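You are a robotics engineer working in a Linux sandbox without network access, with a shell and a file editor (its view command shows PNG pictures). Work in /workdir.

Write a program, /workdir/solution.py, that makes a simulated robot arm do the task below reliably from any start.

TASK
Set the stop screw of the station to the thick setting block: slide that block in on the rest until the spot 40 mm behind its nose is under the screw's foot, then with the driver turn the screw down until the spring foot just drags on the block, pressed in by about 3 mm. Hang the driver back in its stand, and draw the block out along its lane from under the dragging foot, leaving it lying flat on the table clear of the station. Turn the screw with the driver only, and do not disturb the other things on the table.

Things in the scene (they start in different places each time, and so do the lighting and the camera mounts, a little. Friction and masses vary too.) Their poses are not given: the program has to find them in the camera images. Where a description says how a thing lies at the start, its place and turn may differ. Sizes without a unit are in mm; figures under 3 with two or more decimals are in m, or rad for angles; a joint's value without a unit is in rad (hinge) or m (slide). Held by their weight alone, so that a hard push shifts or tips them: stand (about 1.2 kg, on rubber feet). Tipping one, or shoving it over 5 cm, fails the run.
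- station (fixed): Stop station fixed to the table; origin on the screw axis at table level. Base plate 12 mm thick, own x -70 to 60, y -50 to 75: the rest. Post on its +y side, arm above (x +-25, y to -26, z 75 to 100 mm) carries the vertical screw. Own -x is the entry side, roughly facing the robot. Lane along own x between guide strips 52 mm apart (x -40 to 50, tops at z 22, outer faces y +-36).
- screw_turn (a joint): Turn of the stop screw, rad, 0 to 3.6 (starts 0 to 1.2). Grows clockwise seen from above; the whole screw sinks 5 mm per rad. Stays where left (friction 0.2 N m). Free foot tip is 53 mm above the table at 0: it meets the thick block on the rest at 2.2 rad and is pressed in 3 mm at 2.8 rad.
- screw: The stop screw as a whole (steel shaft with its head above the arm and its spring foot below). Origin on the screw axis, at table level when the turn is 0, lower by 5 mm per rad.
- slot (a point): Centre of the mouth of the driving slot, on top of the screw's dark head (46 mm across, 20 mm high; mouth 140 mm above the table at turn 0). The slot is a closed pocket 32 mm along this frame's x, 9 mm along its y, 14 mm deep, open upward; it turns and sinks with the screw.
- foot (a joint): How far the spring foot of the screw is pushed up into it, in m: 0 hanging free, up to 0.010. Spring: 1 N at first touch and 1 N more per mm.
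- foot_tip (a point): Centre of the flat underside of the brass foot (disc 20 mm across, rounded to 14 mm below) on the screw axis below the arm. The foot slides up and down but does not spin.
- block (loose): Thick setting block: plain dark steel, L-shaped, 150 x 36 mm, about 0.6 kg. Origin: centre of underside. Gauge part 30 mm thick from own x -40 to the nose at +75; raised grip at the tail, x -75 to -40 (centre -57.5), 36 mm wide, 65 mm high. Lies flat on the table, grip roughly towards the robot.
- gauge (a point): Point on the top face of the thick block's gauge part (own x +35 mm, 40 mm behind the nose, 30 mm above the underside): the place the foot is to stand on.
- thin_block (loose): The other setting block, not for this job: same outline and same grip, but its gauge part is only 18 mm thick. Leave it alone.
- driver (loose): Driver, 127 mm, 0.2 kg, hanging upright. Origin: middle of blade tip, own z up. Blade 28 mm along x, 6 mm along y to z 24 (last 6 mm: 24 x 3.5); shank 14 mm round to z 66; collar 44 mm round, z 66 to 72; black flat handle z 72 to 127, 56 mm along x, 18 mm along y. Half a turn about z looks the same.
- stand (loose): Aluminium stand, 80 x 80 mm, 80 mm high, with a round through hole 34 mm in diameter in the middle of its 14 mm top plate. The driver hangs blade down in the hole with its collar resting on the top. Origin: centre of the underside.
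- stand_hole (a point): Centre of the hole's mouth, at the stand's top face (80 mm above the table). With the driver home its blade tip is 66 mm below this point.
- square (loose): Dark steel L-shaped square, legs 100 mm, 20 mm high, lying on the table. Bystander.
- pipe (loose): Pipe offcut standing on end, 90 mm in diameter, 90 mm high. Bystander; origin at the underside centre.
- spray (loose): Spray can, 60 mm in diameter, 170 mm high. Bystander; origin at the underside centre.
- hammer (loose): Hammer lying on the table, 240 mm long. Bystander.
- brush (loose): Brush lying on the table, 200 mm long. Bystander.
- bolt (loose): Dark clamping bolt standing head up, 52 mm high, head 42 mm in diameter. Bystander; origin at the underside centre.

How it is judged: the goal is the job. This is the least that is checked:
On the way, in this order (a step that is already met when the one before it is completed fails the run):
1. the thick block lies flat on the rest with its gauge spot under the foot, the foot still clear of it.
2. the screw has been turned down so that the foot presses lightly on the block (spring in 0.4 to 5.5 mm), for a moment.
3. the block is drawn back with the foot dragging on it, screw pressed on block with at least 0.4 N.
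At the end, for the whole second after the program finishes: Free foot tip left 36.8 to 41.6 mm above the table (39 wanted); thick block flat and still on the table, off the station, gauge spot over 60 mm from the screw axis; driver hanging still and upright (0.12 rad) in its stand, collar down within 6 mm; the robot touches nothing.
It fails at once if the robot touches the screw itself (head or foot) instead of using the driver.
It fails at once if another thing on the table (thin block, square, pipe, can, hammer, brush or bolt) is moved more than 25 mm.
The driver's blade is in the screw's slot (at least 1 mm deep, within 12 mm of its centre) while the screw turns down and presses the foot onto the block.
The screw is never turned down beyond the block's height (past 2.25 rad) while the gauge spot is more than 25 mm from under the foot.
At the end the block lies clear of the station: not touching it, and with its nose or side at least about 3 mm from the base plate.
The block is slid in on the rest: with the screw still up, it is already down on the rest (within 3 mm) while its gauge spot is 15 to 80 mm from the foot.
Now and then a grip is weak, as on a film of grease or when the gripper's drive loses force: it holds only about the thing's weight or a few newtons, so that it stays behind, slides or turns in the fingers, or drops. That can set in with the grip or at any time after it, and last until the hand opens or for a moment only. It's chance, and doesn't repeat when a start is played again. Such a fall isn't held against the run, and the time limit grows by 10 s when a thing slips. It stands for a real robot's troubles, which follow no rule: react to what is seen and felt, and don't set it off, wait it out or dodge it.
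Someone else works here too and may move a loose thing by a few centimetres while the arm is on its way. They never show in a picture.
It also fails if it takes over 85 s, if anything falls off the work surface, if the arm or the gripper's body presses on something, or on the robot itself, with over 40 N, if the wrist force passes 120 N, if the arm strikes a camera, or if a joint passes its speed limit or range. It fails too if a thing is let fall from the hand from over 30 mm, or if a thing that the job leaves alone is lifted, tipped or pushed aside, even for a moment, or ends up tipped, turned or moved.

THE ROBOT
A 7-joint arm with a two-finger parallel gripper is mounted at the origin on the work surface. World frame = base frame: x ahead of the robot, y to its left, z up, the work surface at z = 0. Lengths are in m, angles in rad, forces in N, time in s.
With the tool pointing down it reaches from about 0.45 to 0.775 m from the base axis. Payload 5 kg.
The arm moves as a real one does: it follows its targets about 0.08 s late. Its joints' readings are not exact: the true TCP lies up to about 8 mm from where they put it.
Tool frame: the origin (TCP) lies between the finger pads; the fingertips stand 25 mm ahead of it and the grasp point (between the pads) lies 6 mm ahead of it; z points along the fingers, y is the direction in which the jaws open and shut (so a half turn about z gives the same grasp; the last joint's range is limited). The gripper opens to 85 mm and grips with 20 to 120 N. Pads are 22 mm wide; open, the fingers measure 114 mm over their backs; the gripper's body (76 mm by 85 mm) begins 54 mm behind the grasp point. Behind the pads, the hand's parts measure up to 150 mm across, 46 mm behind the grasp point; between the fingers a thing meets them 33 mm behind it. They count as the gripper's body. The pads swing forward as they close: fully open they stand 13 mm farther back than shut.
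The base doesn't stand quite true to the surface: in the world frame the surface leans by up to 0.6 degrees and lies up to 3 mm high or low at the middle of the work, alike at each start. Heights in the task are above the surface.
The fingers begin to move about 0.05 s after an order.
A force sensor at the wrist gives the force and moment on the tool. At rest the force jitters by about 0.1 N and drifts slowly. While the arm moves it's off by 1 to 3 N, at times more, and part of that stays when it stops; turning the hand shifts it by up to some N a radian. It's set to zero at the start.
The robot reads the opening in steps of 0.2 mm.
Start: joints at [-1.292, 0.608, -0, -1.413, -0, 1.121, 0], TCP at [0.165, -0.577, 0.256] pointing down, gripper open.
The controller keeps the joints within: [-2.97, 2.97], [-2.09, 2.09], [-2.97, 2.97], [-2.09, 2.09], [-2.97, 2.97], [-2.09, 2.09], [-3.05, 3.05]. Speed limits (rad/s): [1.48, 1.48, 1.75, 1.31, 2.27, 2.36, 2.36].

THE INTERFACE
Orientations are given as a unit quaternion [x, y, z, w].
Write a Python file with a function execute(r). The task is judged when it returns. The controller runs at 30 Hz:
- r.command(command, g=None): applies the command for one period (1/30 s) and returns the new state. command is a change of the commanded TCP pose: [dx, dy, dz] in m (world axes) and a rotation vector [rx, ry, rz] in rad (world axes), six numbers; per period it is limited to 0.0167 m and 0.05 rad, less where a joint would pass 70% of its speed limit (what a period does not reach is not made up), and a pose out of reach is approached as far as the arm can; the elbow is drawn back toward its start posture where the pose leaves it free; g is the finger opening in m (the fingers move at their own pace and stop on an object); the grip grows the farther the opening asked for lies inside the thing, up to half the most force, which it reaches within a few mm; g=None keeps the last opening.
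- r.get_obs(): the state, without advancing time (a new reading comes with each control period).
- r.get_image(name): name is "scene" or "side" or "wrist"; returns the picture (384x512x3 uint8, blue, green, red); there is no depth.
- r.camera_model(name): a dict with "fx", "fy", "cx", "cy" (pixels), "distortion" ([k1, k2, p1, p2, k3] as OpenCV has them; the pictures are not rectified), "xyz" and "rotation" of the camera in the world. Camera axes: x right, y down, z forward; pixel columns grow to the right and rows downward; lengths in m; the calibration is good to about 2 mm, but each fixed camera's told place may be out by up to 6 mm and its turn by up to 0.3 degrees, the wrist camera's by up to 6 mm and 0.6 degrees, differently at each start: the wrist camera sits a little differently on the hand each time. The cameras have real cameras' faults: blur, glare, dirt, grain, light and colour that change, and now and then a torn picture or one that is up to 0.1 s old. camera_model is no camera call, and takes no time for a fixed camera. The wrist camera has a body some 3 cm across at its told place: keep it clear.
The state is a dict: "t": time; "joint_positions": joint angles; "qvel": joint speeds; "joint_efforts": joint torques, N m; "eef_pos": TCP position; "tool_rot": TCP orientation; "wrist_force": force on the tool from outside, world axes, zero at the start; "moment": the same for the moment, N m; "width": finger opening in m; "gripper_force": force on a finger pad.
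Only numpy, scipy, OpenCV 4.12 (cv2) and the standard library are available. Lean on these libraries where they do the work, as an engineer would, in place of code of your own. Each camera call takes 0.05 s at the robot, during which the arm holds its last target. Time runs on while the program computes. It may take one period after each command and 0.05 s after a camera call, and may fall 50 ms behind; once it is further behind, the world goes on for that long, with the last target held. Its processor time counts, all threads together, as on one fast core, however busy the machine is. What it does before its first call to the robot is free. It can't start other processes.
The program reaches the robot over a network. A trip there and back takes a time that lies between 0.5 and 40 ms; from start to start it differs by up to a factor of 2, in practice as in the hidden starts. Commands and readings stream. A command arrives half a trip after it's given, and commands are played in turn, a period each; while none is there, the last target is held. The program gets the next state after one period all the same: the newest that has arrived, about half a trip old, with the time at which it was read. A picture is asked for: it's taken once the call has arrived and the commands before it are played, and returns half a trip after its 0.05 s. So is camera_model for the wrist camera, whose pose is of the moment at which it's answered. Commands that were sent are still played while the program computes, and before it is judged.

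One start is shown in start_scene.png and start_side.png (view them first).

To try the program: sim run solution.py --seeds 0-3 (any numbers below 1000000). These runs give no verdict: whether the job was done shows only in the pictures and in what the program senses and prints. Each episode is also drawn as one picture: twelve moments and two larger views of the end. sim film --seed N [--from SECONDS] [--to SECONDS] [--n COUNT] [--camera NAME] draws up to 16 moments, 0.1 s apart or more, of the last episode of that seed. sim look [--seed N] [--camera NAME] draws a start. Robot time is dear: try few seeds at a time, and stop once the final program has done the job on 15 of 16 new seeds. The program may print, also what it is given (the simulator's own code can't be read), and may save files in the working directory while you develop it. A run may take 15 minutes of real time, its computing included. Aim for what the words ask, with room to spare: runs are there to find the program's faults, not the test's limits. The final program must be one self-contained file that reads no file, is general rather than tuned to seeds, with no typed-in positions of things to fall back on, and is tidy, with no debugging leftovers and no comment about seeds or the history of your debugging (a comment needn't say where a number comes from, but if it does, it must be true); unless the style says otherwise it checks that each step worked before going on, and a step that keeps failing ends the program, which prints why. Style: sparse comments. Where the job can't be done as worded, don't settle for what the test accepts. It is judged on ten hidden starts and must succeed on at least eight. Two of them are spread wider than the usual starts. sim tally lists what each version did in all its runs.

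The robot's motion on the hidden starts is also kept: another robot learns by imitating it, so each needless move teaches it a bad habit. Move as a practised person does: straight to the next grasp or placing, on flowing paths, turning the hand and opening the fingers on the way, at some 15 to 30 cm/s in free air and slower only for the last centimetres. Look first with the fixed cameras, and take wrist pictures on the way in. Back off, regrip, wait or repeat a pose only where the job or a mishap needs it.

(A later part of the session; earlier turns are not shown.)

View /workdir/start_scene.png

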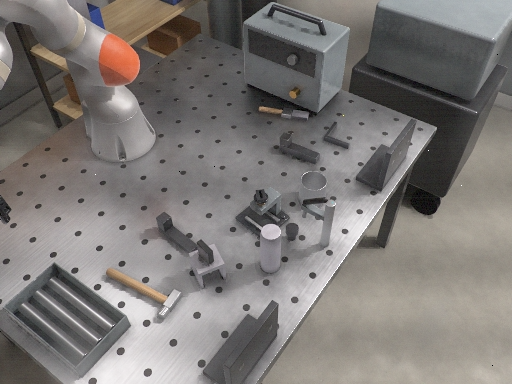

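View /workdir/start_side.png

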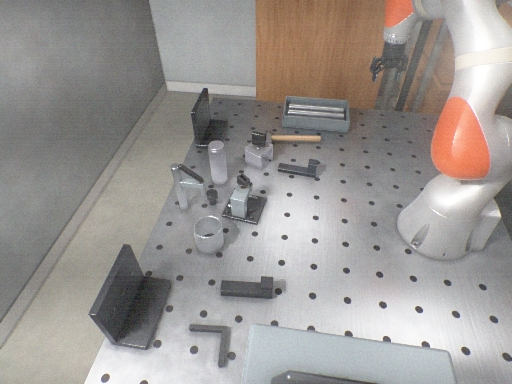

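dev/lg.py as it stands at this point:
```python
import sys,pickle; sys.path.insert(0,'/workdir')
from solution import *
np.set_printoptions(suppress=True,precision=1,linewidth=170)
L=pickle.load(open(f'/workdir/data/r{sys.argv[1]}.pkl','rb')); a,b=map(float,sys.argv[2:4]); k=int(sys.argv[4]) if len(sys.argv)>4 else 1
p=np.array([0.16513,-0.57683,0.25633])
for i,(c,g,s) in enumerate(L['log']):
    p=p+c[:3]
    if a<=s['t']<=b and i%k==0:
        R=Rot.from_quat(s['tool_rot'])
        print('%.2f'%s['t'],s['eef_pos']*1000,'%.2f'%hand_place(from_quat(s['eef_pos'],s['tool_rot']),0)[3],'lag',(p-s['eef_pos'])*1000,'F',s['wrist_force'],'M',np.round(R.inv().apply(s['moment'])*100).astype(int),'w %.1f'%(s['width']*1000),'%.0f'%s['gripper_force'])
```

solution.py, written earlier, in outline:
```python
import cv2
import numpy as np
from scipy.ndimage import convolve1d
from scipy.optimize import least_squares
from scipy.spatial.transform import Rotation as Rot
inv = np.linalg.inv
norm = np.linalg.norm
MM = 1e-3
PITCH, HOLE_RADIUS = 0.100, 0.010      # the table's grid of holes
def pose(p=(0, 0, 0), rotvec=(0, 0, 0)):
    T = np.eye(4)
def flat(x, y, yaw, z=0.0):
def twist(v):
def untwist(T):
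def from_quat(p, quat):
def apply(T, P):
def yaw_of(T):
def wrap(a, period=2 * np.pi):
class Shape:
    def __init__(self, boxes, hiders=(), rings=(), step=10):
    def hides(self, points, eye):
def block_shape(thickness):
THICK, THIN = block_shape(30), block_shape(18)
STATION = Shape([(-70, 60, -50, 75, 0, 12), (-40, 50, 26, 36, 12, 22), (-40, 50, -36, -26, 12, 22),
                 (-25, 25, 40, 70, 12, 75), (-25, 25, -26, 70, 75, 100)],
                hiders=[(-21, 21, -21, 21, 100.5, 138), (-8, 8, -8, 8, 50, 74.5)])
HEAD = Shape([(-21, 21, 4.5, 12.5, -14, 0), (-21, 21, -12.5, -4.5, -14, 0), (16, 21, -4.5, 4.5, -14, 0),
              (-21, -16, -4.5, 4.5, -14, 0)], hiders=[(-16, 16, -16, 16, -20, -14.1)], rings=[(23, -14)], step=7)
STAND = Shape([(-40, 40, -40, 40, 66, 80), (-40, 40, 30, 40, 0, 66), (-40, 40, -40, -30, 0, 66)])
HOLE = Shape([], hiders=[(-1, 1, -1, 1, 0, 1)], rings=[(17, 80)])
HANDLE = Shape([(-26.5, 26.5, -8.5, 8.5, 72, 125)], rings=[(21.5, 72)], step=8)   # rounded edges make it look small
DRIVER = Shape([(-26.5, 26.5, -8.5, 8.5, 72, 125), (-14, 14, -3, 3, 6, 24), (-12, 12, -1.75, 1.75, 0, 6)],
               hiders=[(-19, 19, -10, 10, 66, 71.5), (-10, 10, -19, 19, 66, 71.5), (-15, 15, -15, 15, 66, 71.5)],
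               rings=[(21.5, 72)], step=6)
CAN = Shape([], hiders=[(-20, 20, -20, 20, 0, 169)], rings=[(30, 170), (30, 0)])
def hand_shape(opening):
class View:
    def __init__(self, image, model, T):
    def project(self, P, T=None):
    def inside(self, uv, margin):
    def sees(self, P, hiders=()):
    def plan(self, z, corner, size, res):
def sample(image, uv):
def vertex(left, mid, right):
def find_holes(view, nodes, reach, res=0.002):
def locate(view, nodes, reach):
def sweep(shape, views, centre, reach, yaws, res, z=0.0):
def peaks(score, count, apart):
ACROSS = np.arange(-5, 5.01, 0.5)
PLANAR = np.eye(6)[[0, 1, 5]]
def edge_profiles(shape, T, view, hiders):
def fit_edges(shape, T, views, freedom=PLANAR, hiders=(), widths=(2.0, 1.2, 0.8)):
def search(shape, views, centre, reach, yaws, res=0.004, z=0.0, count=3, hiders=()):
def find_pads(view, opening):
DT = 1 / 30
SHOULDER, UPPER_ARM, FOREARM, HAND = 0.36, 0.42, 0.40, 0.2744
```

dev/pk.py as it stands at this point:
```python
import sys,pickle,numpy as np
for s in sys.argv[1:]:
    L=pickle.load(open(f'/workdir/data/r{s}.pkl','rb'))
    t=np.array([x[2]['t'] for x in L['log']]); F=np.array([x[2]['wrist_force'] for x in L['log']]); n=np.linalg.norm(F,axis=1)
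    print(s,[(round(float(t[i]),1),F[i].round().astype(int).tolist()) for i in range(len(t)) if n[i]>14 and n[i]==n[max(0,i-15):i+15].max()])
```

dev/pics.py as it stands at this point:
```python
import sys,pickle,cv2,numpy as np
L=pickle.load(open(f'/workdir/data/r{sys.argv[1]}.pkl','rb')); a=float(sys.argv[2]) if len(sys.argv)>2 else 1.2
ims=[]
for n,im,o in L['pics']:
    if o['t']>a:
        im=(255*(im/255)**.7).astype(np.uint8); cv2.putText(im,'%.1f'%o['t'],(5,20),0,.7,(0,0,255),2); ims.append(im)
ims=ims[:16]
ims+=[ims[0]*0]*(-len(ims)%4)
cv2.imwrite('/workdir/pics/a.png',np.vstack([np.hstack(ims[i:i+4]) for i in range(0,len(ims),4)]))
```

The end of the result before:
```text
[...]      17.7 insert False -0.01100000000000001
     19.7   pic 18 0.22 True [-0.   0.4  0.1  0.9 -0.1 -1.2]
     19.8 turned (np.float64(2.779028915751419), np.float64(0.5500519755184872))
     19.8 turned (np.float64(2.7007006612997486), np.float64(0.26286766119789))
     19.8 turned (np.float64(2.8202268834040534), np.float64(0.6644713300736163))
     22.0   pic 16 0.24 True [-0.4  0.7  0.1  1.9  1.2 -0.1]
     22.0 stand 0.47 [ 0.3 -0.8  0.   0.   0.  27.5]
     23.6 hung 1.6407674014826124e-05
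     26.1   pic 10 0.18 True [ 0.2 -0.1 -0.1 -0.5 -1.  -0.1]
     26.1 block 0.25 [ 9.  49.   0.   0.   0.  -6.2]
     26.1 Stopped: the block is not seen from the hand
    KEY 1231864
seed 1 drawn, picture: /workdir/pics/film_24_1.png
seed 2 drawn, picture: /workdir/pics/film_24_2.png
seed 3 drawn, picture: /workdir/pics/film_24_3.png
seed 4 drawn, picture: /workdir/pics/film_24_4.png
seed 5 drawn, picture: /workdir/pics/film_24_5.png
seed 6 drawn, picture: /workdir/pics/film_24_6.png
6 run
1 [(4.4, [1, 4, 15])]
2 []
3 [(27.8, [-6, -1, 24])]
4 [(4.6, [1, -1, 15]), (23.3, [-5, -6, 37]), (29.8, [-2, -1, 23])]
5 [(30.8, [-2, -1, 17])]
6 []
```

```bash
cd /workdir/dev; python3 - <<'E'
import pickle,cv2,numpy as np
ims=[]
for s,ts in ((1,(24.8,14.5)),(2,(26.6,)),(6,(26.1,16.6,22.0)),(4,(10.6,15.6,22.1,26.1)),(5,(8.4,)),(3,(6.8,))):
    L=pickle.load(open(f'/workdir/data/r{s}.pkl','rb'))
    for t in ts:
        n,im,o=min(L['pics'],key=lambda p:abs(p[2]['t']-t)); im=(255*(im/255)**.7).astype(np.uint8); cv2.putText(im,f'{s} {t}',(5,20),0,.7,(0,0,255),2); ims.append(im)
cv2.imwrite('/workdir/pics/a.png',np.vstack([np.hstack(ims[i:i+4]) for i in range(0,len(ims),4)]))
E
python3 lg.py 4 22.9 23.6; python3 lg.py 4 11.9 16.8 6;  python3 lg.py 4 16.8 20.4 4
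```

View /workdir/pics/a.png

```text
22.91 [608.5 343.8 159. ] -0.01 lag [  0.    0.2 -12.2] F [ 2.7 -1.1 -1.6] M [-2  7 -4] w 17.4 64
22.94 [608.5 343.8 154.4] -0.01 lag [  0.1   0.1 -11.7] F [ 2.6 -1.3 -2.5] M [-4  7 -1] w 17.4 64
22.98 [608.5 343.9 149.9] -0.01 lag [  0.1   0.1 -10.7] F [ 2.4 -1.1 -2.2] M [-1  8 -3] w 17.4 64
23.01 [608.5 343.9 145.6] -0.01 lag [ 0.1  0.1 -9.3] F [ 2.2 -0.4 -2.8] M [-1  6 -4] w 17.4 64
23.04 [608.5 343.9 141.8] -0.01 lag [ 0.1  0.1 -7.7] F [ 2.3 -0.4 -2.7] M [-2  6 -1] w 17.4 64
23.07 [608.4 344.  138.6] -0.01 lag [ 0.2  0.1 -6.2] F [ 1.8 -0.9 -3.1] M [-2  7 -1] w 17.4 64
23.11 [608.4 344.  135.9] -0.01 lag [ 0.2  0.1 -4.8] F [ 2.1 -0.7 -2.9] M [-3  5 -2] w 17.4 64
23.14 [608.4 343.9 133.7] -0.01 lag [ 0.2  0.1 -3.6] F [ 2.2 -0.6 -2.9] M [-2  5 -3] w 17.4 64
23.18 [608.4 344.  132.1] -0.01 lag [ 0.2  0.1 -2.7] F [ 2.3 -0.8 -2.8] M [-2  7 -2] w 17.4 64
23.21 [608.5 343.9 130.8] -0.01 lag [ 0.2  0.1 -2. ] F [ 2.1 -0.4 -2.3] M [-3  6 -2] w 17.4 64
23.24 [608.6 344.  130.3] -0.01 lag [ 0.   0.  -1.9] F [-1.1 -4.  28.5] M [ -74 -128   -2] w 17.4 68
23.27 [608.8 344.1 130.2] -0.01 lag [-0.1 -0.1  0.1] F [-4.6 -5.7 36.9] M [-114 -213    0] w 17.4 69
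23.31 [608.8 344.1 130.3] -0.01 lag [-0.1 -0.1 -0. ] F [-4.1 -4.5 26.3] M [ -91 -194    1] w 17.4 68
23.34 [608.6 344.  130.4] -0.01 lag [-0.  -0.  -0.2] F [-2.5 -3.6 13.8] M [ -67 -130   -3] w 17.4 66
23.38 [608.6 344.  130.4] -0.01 lag [-0.  -0.  -0.2] F [ 1.7 -1.1  0.2] M [-3  3 -3] w 20.9 0
23.41 [608.7 344.  130.4] -0.01 lag [-0.  -0.  -0.1] F [ 2.  -1.   0.1] M [-3  4 -2] w 25.7 0
23.44 [608.6 344.  130.3] -0.01 lag [ 0. -0.  0.] F [ 2.1 -0.9  0.2] M [-2  6 -3] w 30.6 0
23.48 [608.6 344.1 130.3] -0.01 lag [ 0.  -0.1 -0. ] F [ 2.  -1.   0.5] M [-3  5 -2] w 35.6 0
23.51 [608.6 344.  130.3] -0.01 lag [-0. -0.  0.] F [ 2.2 -0.8  0.2] M [-2  6 -2] w 40.6 0
23.54 [608.6 344.  130.3] -0.01 lag [-0. -0. -0.] F [ 2.  -1.   0.3] M [-2  6 -3] w 45.6 0
23.57 [608.6 344.  130.3] -0.01 lag [ 0. -0. -0.] F [ 2.3 -1.1  0.2] M [-3  6 -1] w 49.4 0
11.93 [609.5 344.7 126.7] 0.43 lag [-0.   0.  -0.1] F [ 2.3 -1.5  3.7] M [-16 -19  -7] w 17.4 58
12.12 [609.4 344.6 126.8] 0.43 lag [-0.  0.  1.] F [ 3.1 -0.  -2.3] M [-5  9 -2] w 17.4 58
12.32 [608.9 344.4 131.8] 0.43 lag [-0.2 -0.2  5.4] F [ 3.1  0.  -2.1] M [-4  9 -3] w 17.4 58
12.53 [608.3 343.9 147.3] 0.43 lag [ 0.  -0.2 10.8] F [ 3.2 -0.8 -2.9] M [-2  8 -4] w 17.4 58
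12.72 [608.2 343.5 173.2] 0.43 lag [ 0.  -0.1 12.7] F [ 2.9  0.2 -2.2] M [-5  9 -4] w 17.4 58
12.93 [608.2 341.2 199.9] 0.44 lag [ 0.3 -5.7  9.2] F [ 2.7  0.7 -1.1] M [ 3 12 -3] w 17.4 58
13.12 [609.2 320.3 215. ] 0.57 lag [  0.8 -15.2   3.3] F [ 3.4  0.7 -2.3] M [-1  9 -3] w 17.4 58
13.32 [611.1 285.8 221.5] 0.77 lag [  0.8 -15.6   2.9] F [ 2.5  0.8 -1.2] M [-5  7 -3] w 17.4 58
13.53 [612.9 250.9 227.7] 0.97 lag [  0.8 -15.5   2.8] F [ 3.5  0.6 -1.5] M [-7  8 -5] w 17.4 58
13.72 [614.8 216.3 233.8] 1.17 lag [  0.8 -15.4   2.8] F [ 3.5  0.9 -1.7] M [-7  9 -5] w 17.4 58
13.93 [616.6 181.9 239.9] 1.37 lag [  0.8 -15.3   2.8] F [ 3.5  1.4 -1.9] M [-9  6 -4] w 17.4 58
14.12 [618.4 147.7 246. ] 1.57 lag [  0.8 -15.3   2.8] F [ 4.1  3.3 -2.4] M [-10   8  -5] w 17.4 58
14.32 [620.2 113.6 252. ] 1.77 lag [  0.8 -15.2   2.8] F [ 3.   2.  -2.5] M [-9  4 -5] w 17.4 58
14.53 [622.   79.6 258. ] 1.97 lag [  0.8 -15.2   2.7] F [ 3.4  1.9 -0.9] M [-12   4  -5] w 17.4 58
14.72 [623.7  45.7 263.5] 2.16 lag [  0.8 -15.2   1.9] F [ 2.7  3.1 -2.5] M [-11   3  -5] w 17.4 58
14.93 [625.5  11.8 267.2] 2.36 lag [  0.8 -15.2   1.6] F [ 2.9  3.2 -2.4] M [-12   1  -3] w 17.4 58
15.12 [627.2 -21.5 270.4] 2.55 lag [  0.7 -12.5   1.3] F [ 2.6  3.2 -2.3] M [-8 -3 -4] w 17.4 58
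15.32 [628.2 -41.4 272.4] 2.67 lag [ 0.2 -1.8  0.3] F [ 2.3  1.9 -2.1] M [-5 -3 -3] w 17.4 58
15.53 [628.3 -43.2 272.6] 2.68 lag [ 0.1 -0.   0.1] F [ 1.9  3.2 -1.6] M [-13   0  -3] w 17.4 58
15.79 [625.2 -41.7 270.1] 2.70 lag [-7.   3.4 -5.5] F [ 3.   2.3 -0.5] M [-11 -13  -3] w 17.4 58
15.99 [611.5 -35.  256.6] 2.76 lag [-1.3  0.6 -4.9] F [ 0.4  3.4 -2.6] M [-12   9  -3] w 17.4 58
16.19 [610.2 -34.3 248.3] 2.77 lag [ 0.1 -0.  -2.2] F [ 1.4  3.  -2. ] M [-11   0  -4] w 17.4 58
16.39 [610.2 -34.3 243.2] 2.77 lag [ 0.1  0.  -2.2] F [ 1.7  3.1 -1.7] M [-11   0  -3] w 17.4 58
16.59 [610.2 -34.2 238.4] 2.77 lag [ 0.1 -0.  -1.1] F [ 2.   2.7 -2.3] M [-11   0  -4] w 17.4 58
16.79 [610.3 -34.2 237. ] 2.76 lag [ 0.1 -0.   0.1] F [ 1.6  3.4 -1.7] M [-11  -1  -2] w 17.7 21
16.93 [610.3 -34.3 236.9] 2.73 lag [ 0.1  0.  -0.2] F [ 2.   3.3 -1.5] M [-11   0  -4] w 17.7 19
17.06 [610.4 -34.  236.4] 2.62 lag [-0.  -0.2 -0.5] F [ 4.1  6.9 -0.7] M [-127    8  -13] w 17.9 20
17.19 [610.5 -33.9 235.6] 2.46 lag [-0.1 -0.2 -0.6] F [ 4.2  5.6 -0.5] M [-96  10 -26] w 17.9 19
17.32 [610.5 -33.9 234.8] 2.29 lag [-0.1 -0.2 -0.5] F [ 5.   5.4 -0.5] M [-89  11 -26] w 17.9 19
17.46 [610.5 -33.9 233.9] 2.12 lag [-0.1 -0.2 -0.5] F [ 5.   3.3 -1.7] M [-81  11 -26] w 17.9 19
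17.59 [610.6 -33.9 233.1] 1.96 lag [-0.1 -0.1 -0.5] F [ 5.   3.8 -1.4] M [-71  12 -27] w 17.9 19
17.73 [610.5 -33.9 232.2] 1.79 lag [-0.1 -0.1 -0.5] F [ 5.5  3.3 -1.4] M [-60  12 -28] w 17.9 19
17.86 [610.5 -33.9 231.4] 1.62 lag [-0.1 -0.1 -0.5] F [ 4.9  2.1 -1.3] M [-51  12 -28] w 17.9 19
17.99 [610.5 -33.9 230.5] 1.45 lag [-0.  -0.  -0.5] F [ 5.1  1.9 -1.7] M [-40  13 -27] w 17.9 19
18.12 [610.5 -33.9 229.6] 1.28 lag [-0.  -0.  -0.5] F [ 5.   1.4 -1.1] M [-32  11 -28] w 17.9 18
18.26 [610.5 -33.9 228.8] 1.12 lag [ 0.  -0.  -0.5] F [ 4.2  0.4 -2.4] M [-21  11 -27] w 17.9 18
18.39 [610.4 -33.9 227.9] 0.95 lag [ 0.1  0.  -0.5] F [ 3.4 -0.1 -1.6] M [-10   7 -28] w 17.9 18
18.52 [610.4 -33.8 227. ] 0.78 lag [ 0.1 -0.  -0.5] F [ 3.1 -0.  -1.6] M [  3   6 -28] w 17.9 18
18.66 [610.4 -33.7 226.2] 0.61 lag [ 0.1 -0.1 -0.5] F [ 2.3  0.7 -1.7] M [ 12   3 -26] w 17.9 19
18.79 [610.4 -33.7 225.3] 0.44 lag [ 0.1 -0.1 -0.5] F [ 2.   0.2 -1.7] M [ 19   1 -28] w 17.9 19
18.93 [610.4 -33.7 224.5] 0.28 lag [ 0.1 -0.1 -0.4] F [ 2.2  0.7 -1.1] M [ 23  -2 -27] w 17.9 19
19.06 [610.4 -33.6 223.8] 0.14 lag [ 0.1 -0.2 -0.2] F [ 2.   0.3 -1.7] M [ 25  -3 -25] w 17.9 19
19.19 [610.4 -33.6 223.4] 0.07 lag [ 0.1 -0.1  0. ] F [ 1.9  0.2 -1.4] M [ 21  -3 -22] w 17.9 19
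19.32 [610.4 -33.7 223.3] 0.05 lag [ 0.1 -0.1  0.1] F [ 1.9 -0.  -1.1] M [ 23  -1 -23] w 17.9 19
19.71 [610.5 -33.6 223.4] 0.05 lag [ 0.1 -0.2  0.1] F [ 1.9  0.4 -1.3] M [ 24  -3 -22] w 17.9 19
19.84 [610.5 -33.6 223.5] 0.07 lag [ 0.1 -0.2  0.8] F [ 2.3  0.1 -1.9] M [24  4 -6] w 17.9 19
19.98 [610.4 -33.8 225.4] 0.12 lag [ 0.1 -0.1  3.4] F [ 2.6 -0.8 -2.2] M [-2  7 -4] w 17.9 19
20.11 [610.4 -33.9 231.2] 0.16 lag [ 0.1 -0.1  5.7] F [ 2.7 -0.4 -2.7] M [-3  8 -3] w 17.4 63
20.24 [610.3 -33.8 240.5] 0.16 lag [0.1 1.5 8.4] F [ 2.6 -0.8 -2.6] M [-6  6 -3] w 17.4 63
20.38 [610.3 -28.8 252.9] 0.16 lag [-0.  11.6  7.1] F [ 2.8 -3.3 -1.6] M [-18   4  -3] w 17.4 63
```

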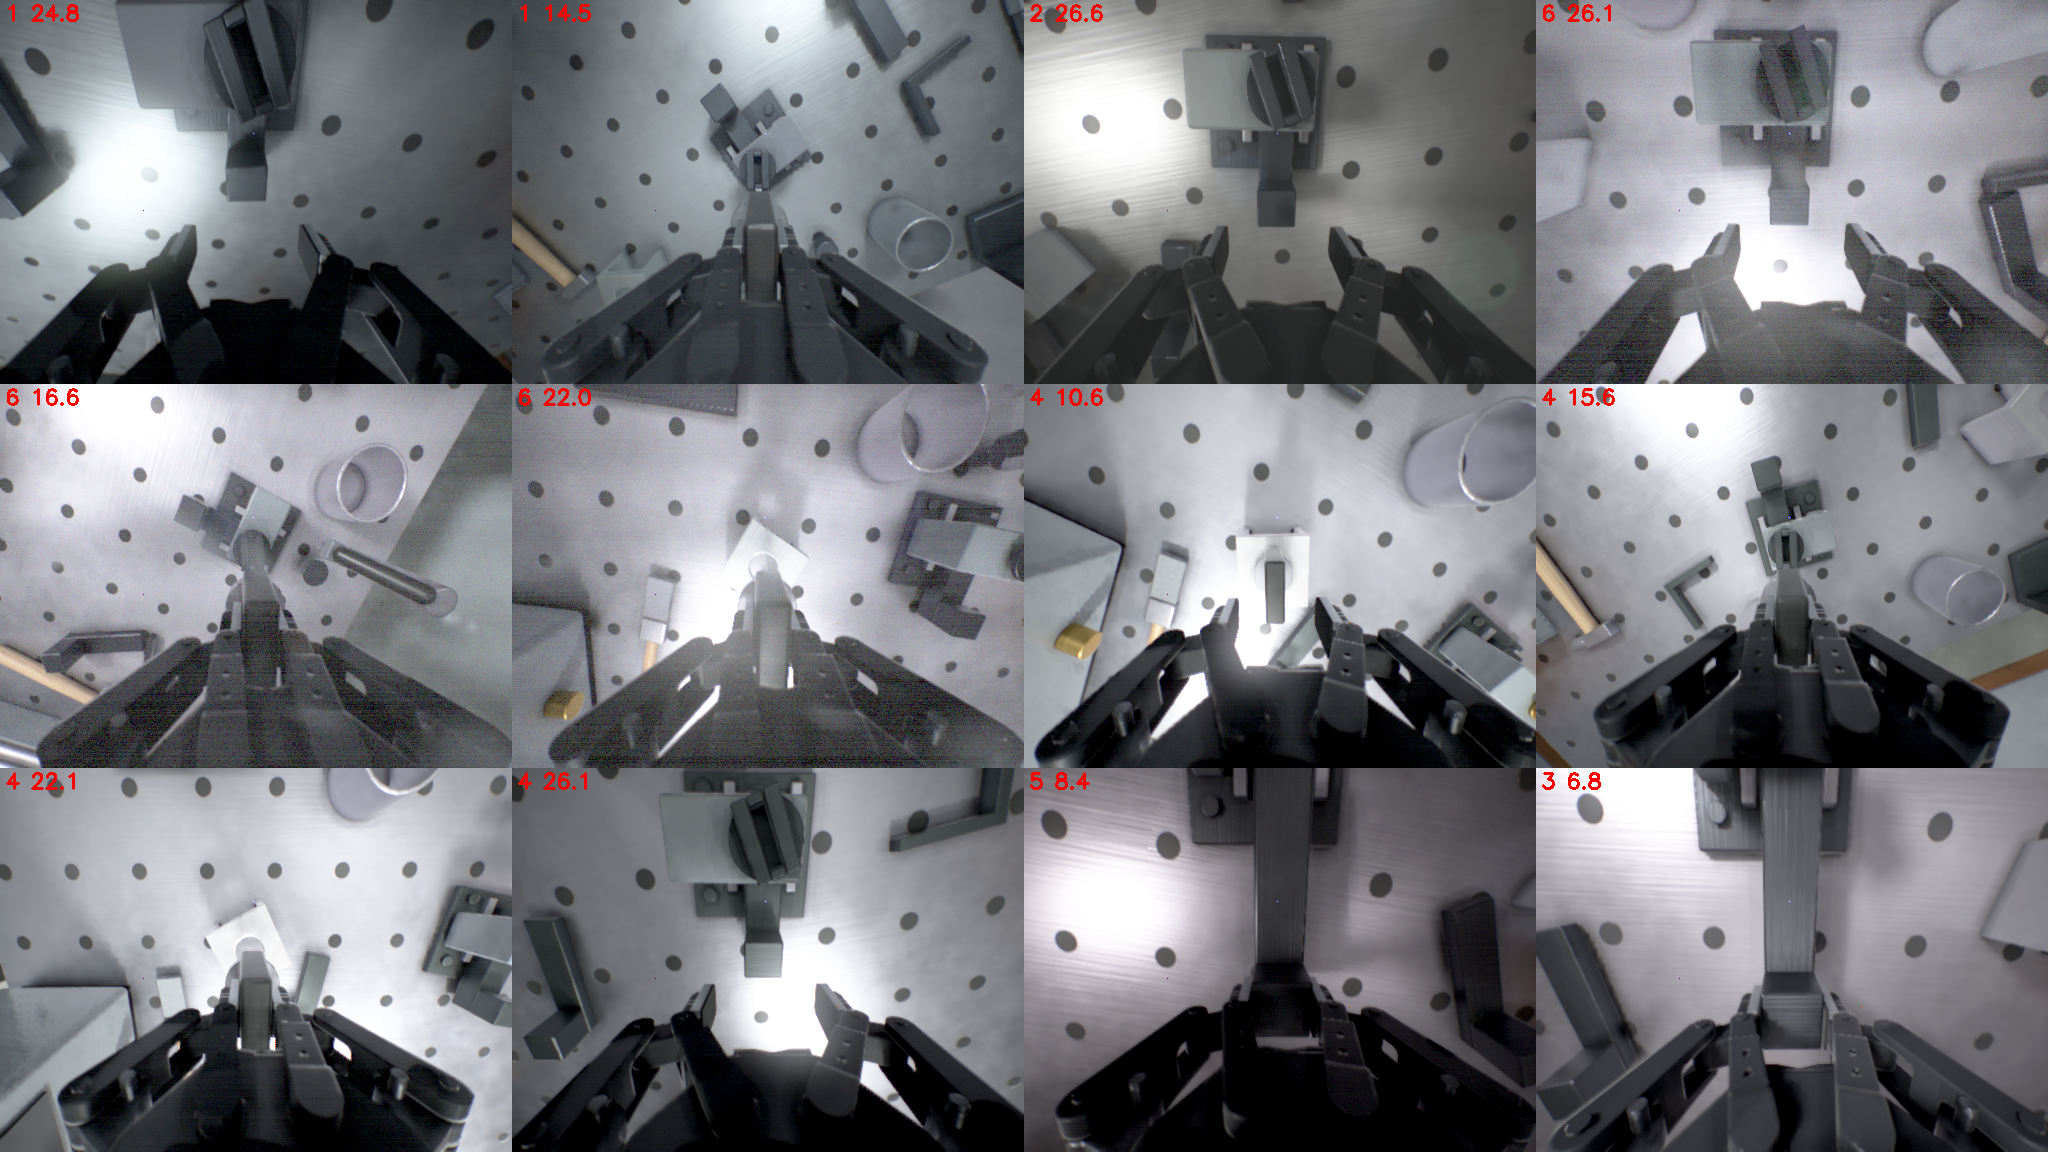

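```bash
cd /workdir/dev; cat > t10.py <<'E'
import sys,pickle,time; sys.path.insert(0,'/workdir')
from solution import *
np.set_printoptions(suppress=True,precision=1,linewidth=160)
def draw(im,v,shape,T,k,col=(0,0,255)):
    P=apply(T,shape.points); S=shape.spans@T[:3,:3].T; ok=v.sees(P,[(shape,T)])
    a=(v.project(P-S*.3)+.5)*k-.5; b=(v.project(P+S*.3)+.5)*k-.5
    for p,q in zip(a[ok],b[ok]): cv2.line(im,tuple((p*16).astype(int)),tuple((q*16).astype(int)),col,1,cv2.LINE_AA,4)
def big(v,k):
    g=cv2.resize(v.gray,None,fx=k,fy=k,interpolation=cv2.INTER_CUBIC).clip(0,255)
    return cv2.cvtColor((255*(g/255)**.6).astype(np.uint8),cv2.COLOR_GRAY2BGR)
def crop(im,v,T,k,h,z=.05):
    c=(v.project(apply(T,[0,0,z]))*k).astype(int); im=cv2.copyMakeBorder(im,h,h,h,h,0); c=np.clip(c,0,[512*k,384*k])
    return im[c[1]:c[1]+2*h,c[0]:c[0]+2*h]
def load(s):
    L=pickle.load(open(f'/workdir/data/r{s}.pkl','rb')); cal=Calibration(L['cal'][1]); cal.x=L['cal'][0]; return L,cal
def view(L,cal,i):
    n,im,o=L['pics'][i]; tool=cal.tool(o['joint_positions'])
    v=View(im,L[n],tool@cal.mount() if n=='wrist' else L['vars']['camera_poses'][n]); v.hiders=[(hand_shape(o['width']),tool)]
    return v,tool
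if __name__=='__main__':
  tiles=[]
  D=Shape([(-26.5, 26.5, -8.5, 8.5, 72, 125), (-14, 14, -3, 3, 6, 24), (-12, 12, -1.75, 1.75, 0, 6),(-6,6,-6,6,24,66)],
               hiders=[(-19, 19, -10, 10, 66.1, 71.5), (-10, 10, -19, 19, 66.1, 71.5), (-15, 15, -15, 15, 66.1, 71.5)],
               rings=[(21.5, 72),(21.5,66)], step=6)
  for s in range(1,8):
    L,cal=load(s); k=max(i for i,p in enumerate(L['pics']) if p[0]=='side')
    vs=[view(L,cal,i)[0] for i in (k-2,k-1,k)]; tool=view(L,cal,k)[1]
    held=pose((0,0,.107))@np.diag([1.,-1,-1,1]); T0=tool@held
    for sh in (DRIVER,D):
        f=[fit_edges(sh,T0@pose((0,0,-z)),vs,IN_JAWS) for z in (0,.004,.008,.012,.02)]
        print(s,*['%.2f %s'%(q,untwist(inv(T0)@T)[[0,2,4]]*1e3) for T,q,_ in f])
    if s in (1,4,5,6):
      for v in vs:
        k=4 if v is vs[0] else 7
        im=big(v,k); draw(im,v,D,T0,k); tiles.append(crop(im,v,T0,k,240,.09))
  cv2.imwrite('../pics/a.png',np.vstack([np.hstack(tiles[i::3]) for i in range(3)]))
  for s in range(1,8):
    L,cal=load(s); S=[x[2] for x in L['log']]
    t0=[t for t,x in L['out'] if x.startswith('grip')][0]; t1=[t for t,x in L['out'] if x.startswith('in hand')][0]
    e=[x for x in S if x['t']<t0-.35][-1]
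    S=[x for x in S if t0+.25<x['t']<t1-.2]
    p=np.array([x['eef_pos'] for x in S]); R=Rot.from_quat([x['tool_rot'] for x in S])[1:-1]
    a=R.inv().apply(np.diff(p,2,axis=0)*900); M=R.inv().apply([x['moment'] for x in S[1:-1]]); F=R.inv().apply([x['wrist_force'] for x in S[1:-1]])
    M0=Rot.from_quat(e['tool_rot']).inv().apply(e['moment'])
    A=np.c_[np.ones(len(a)),a[:,0],a[:,2]]; c=np.linalg.lstsq(A,M[:,1]-M0[1],rcond=None)[0]
    print(s,'My',(c*100),'raw range',np.array([M[:,1].min(),M[:,1].max()]-M0[1])*100,'res',np.abs(M[:,1]-M0[1]-A@c).max()*100,'Fz',np.array([F[:,2].min(),F[:,2].max()]))
E
python3 t10.py
```

View /workdir/pics/a.png

```text
1 0.63 [-3.5 -2.8 26.4] 0.62 [-3.5 -2.9 27.6] 0.62 [-3.5 -2.9 27.1] 0.60 [-3.6 -3.9 30.4] 0.36 [  0.  -24.4 -11.2]
1 0.64 [-1.9  0.4 17. ] 0.64 [-1.9  0.2 16.7] 0.64 [-1.7  0.4 15. ] 0.64 [-1.9  0.2 15.8] 0.38 [  2.5 -26.8 -35. ]
2 0.60 [-1.9 -2.6 11.8] 0.61 [-1.9 -2.6 12.3] 0.61 [-1.7 -2.4  8.8] 0.56 [-0.4 -6.7 -4. ] 0.41 [  3.9 -14.  -42.1]
2 0.62 [-1.5 -0.8 10.7] 0.62 [-1.5 -0.7  9.6] 0.62 [-1.6 -1.  11.2] 0.61 [-1.7 -1.3 11.4] 0.39 [ -1.3 -30.9   0.2]
3 0.64 [  4.4  -2.7 -22.5] 0.66 [  4.5  -2.5 -23.6] 0.66 [  4.4  -2.5 -22. ] 0.65 [  4.2  -2.7 -20.7] 0.55 [  6.1  -8.  -34.4]
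3 0.64 [  3.6  -1.4 -11.6] 0.64 [  3.6  -1.4 -11.1] 0.63 [  3.6  -1.4 -11.2] 0.64 [  3.5  -1.7 -11. ] 0.42 [  5.2 -17.  -26.6]
4 0.56 [ -0.4  -7.9 -16. ] 0.56 [-1.4 -7.9 -5.3] 0.56 [-4.8 -7.8 32.2] 0.56 [-5.3 -7.9 36.6] 0.45 [ -8.1 -17.8  62.1]
4 0.55 [  1.1  -2.5 -24. ] 0.55 [  0.8  -2.6 -20.7] 0.54 [ -0.1  -4.  -12.7] 0.54 [  0.   -4.1 -14.8] 0.40 [ -8.8 -22.6  76.9]
5 0.60 [  0.7  -4.2 -20.8] 0.60 [  0.7  -4.1 -21.4] 0.61 [ -0.   -6.2 -11.7] 0.60 [ -0.1  -6.4 -11.1] 0.44 [  0.2 -21.5 -10.2]
5 0.63 [-1.5 -0.6  7. ] 0.63 [-1.5 -0.6  6.5] 0.62 [-1.6 -1.1  8.5] 0.62 [-1.4 -1.   5.7] 0.43 [ -1.1 -26.2  -1.3]
6 0.58 [ 1.6 -0.1 -3.1] 0.57 [ 1.6 -0.  -2.7] 0.57 [1.3 0.2 1.9] 0.55 [  2.3  -0.8 -11.4] 0.39 [  6.  -18.7 -54.7]
6 0.57 [1.4 1.6 1.5] 0.58 [1.4 1.2 2.7] 0.57 [1.4 1.3 3. ] 0.56 [ 2.1  0.8 -6.2] 0.42 [  3.7 -28.4 -30.9]
7 0.60 [-2.1 -4.8 17. ] 0.60 [-1.9 -4.3 15.7] 0.60 [-0.1 -4.6 -5.3] 0.61 [  0.5  -4.3 -12.6] 0.39 [ -3.3 -19.5  26.9]
7 0.61 [-1.1 -1.9  9.5] 0.61 [-1.1 -1.9  9.8] 0.62 [ 0.4 -0.7 -8.3] 0.63 [ 0.4 -0.7 -8.1] 0.38 [ -0.  -20.8  -1.3]
1 My [-11.6 -23.1   2. ] raw range [-21.5  -4.3] res 2.0751456114219025 Fz [4.3 7.5]
2 My [-27.8  -9.4   3.3] raw range [-29.7 -25. ] res 1.9391649503109898 Fz [4.9 8. ]
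3 My [-33.2 -27.2   3.8] raw range [-38.8 -19.8] res 2.5861948406982194 Fz [4.2 9.9]
4 My [-20.5 -19.6   5.2] raw range [-30.8  -2.4] res 2.7866379414455853 Fz [3.2 6.8]
5 My [-29.8 -20.9   8. ] raw range [-36.   -9.2] res 3.503960110537918 Fz [6.6 9.4]
6 My [10.  -9.   1.5] raw range [ 6.1 13. ] res 3.00760414907152 Fz [1.2 6.3]
7 My [-19.8 -20.    2.2] raw range [-31.5 -18.2] res 2.573116360626895 Fz [2.6 6.4]
```

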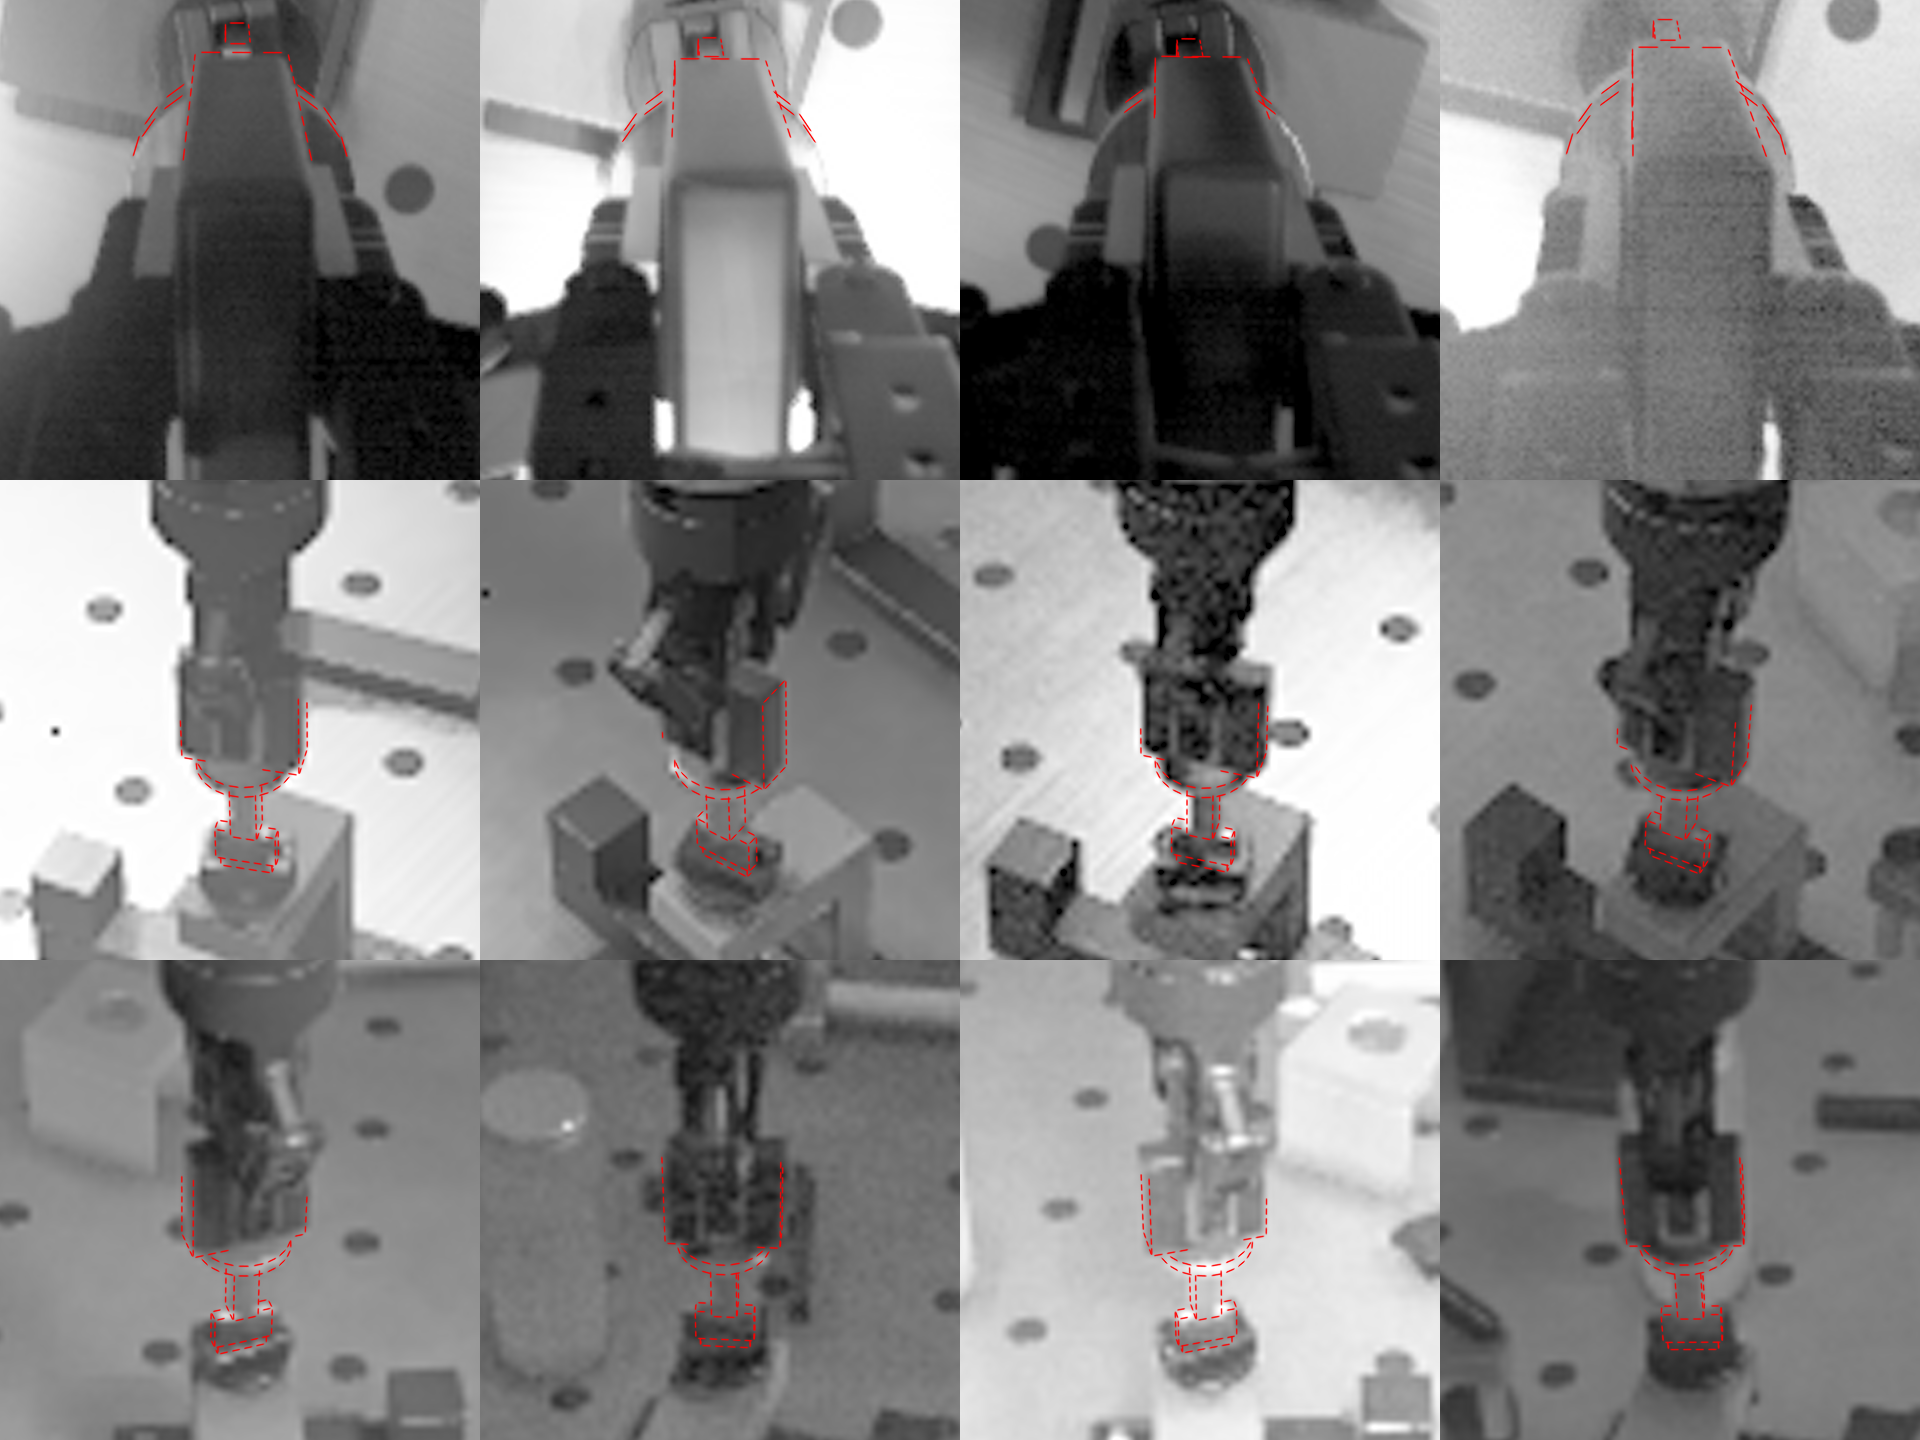

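```bash
cd /workdir/dev; cat > plot.py <<'E'
import sys,pickle,cv2,numpy as np
from scipy.spatial.transform import Rotation as Rot
rows=[]
for s in sys.argv[1:]:
    L=pickle.load(open(f'/workdir/data/r{s}.pkl','rb')); S=[x[2] for x in L['log']]
    t=np.array([x['t'] for x in S]); F=np.array([x['wrist_force'] for x in S]); R=Rot.from_quat([x['tool_rot'] for x in S]); M=R.inv().apply([x['moment'] for x in S])
    p=np.array([x['eef_pos'] for x in S]); v=np.r_[0,np.linalg.norm(np.diff(p,axis=0),axis=1)/np.diff(t).clip(.02)]
    im=np.full((300,1900,3),255,np.uint8); k=1880/max(34,t[-1])
    for y in range(-10,11,5): cv2.line(im,(0,130-y*12),(1900,130-y*12),(210,)*3,1)
    for x in range(0,int(t[-1])+1,2): cv2.putText(im,str(x),(int(x*k),12),0,.4,(0,0,0),1)
    def pl(y,c): cv2.polylines(im,[np.int32(np.c_[t*k,y])],False,c,1,cv2.LINE_AA)
    pl(130-12*F[:,0],(170,170,255)); pl(130-12*F[:,1],(150,220,150)); pl(130-12*F[:,2],(255,0,0)); pl(130-120*M[:,1],(200,0,200))
    pl(298-v*160,(0,0,0)); pl(298-np.array([x['gripper_force'] for x in S])*.5,(0,140,255)); cv2.putText(im,s,(5,40),0,.8,(0,0,0),2)
    rows.append(im)
cv2.imwrite('/workdir/pics/a.png',np.vstack(rows))
E
python3 plot.py 1 2 3 4 5 6
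```

View /workdir/pics/a.png

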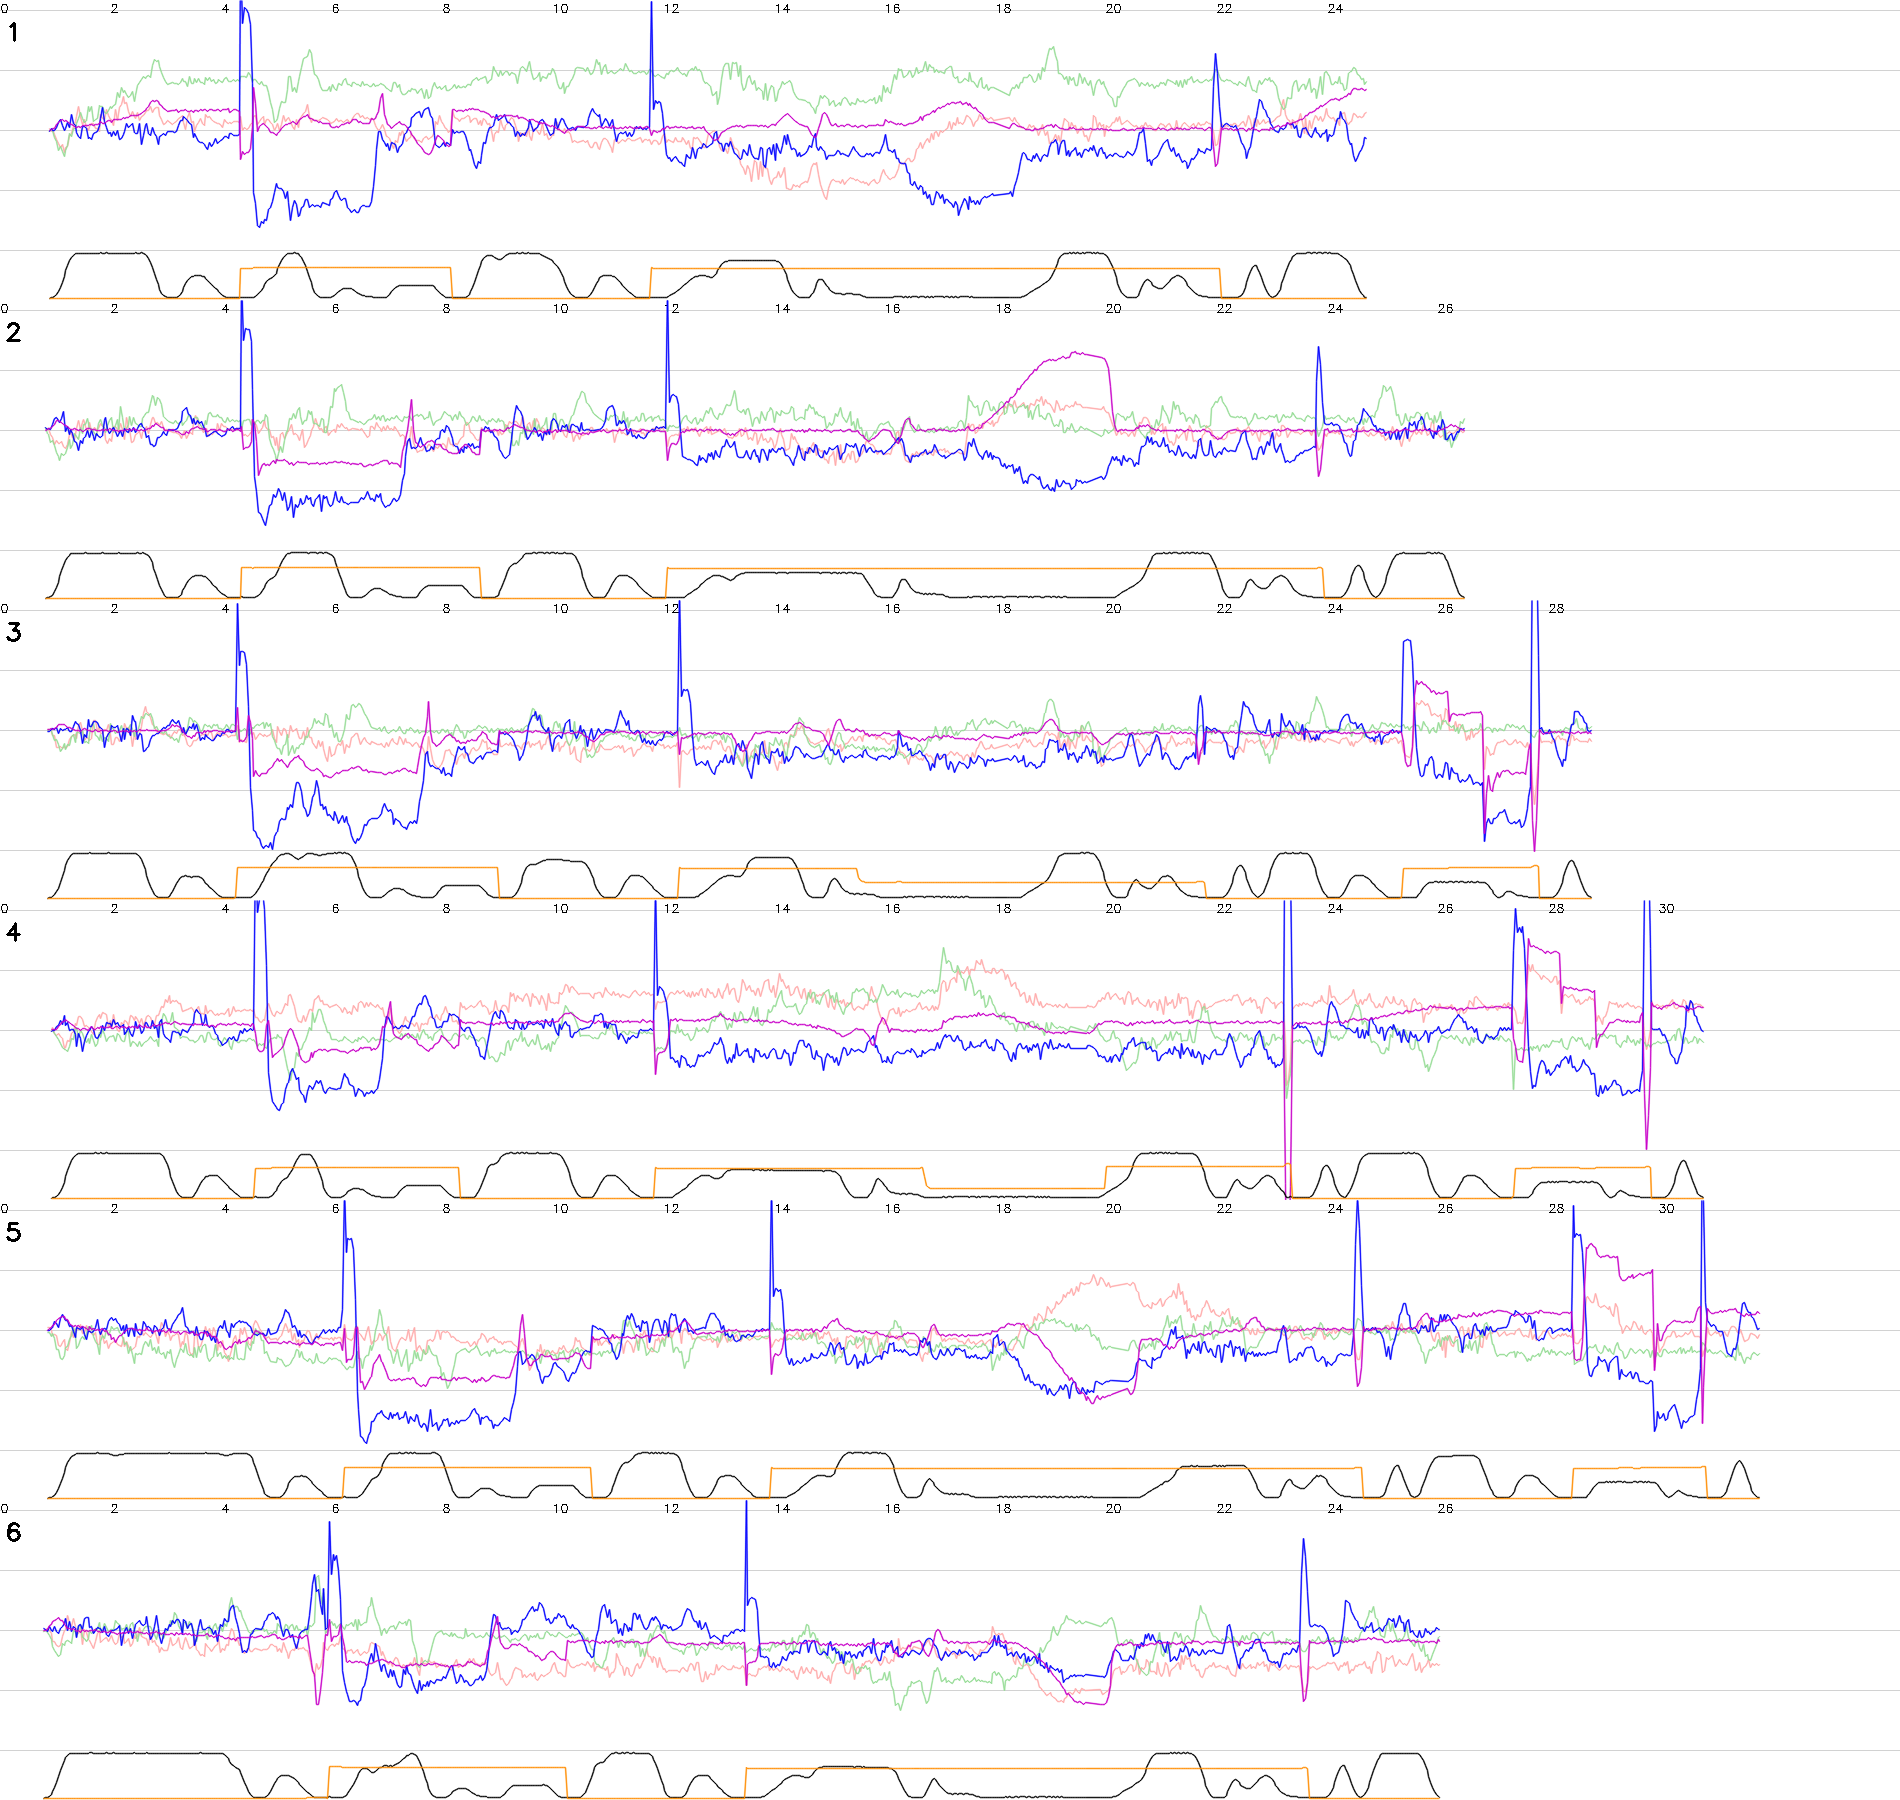

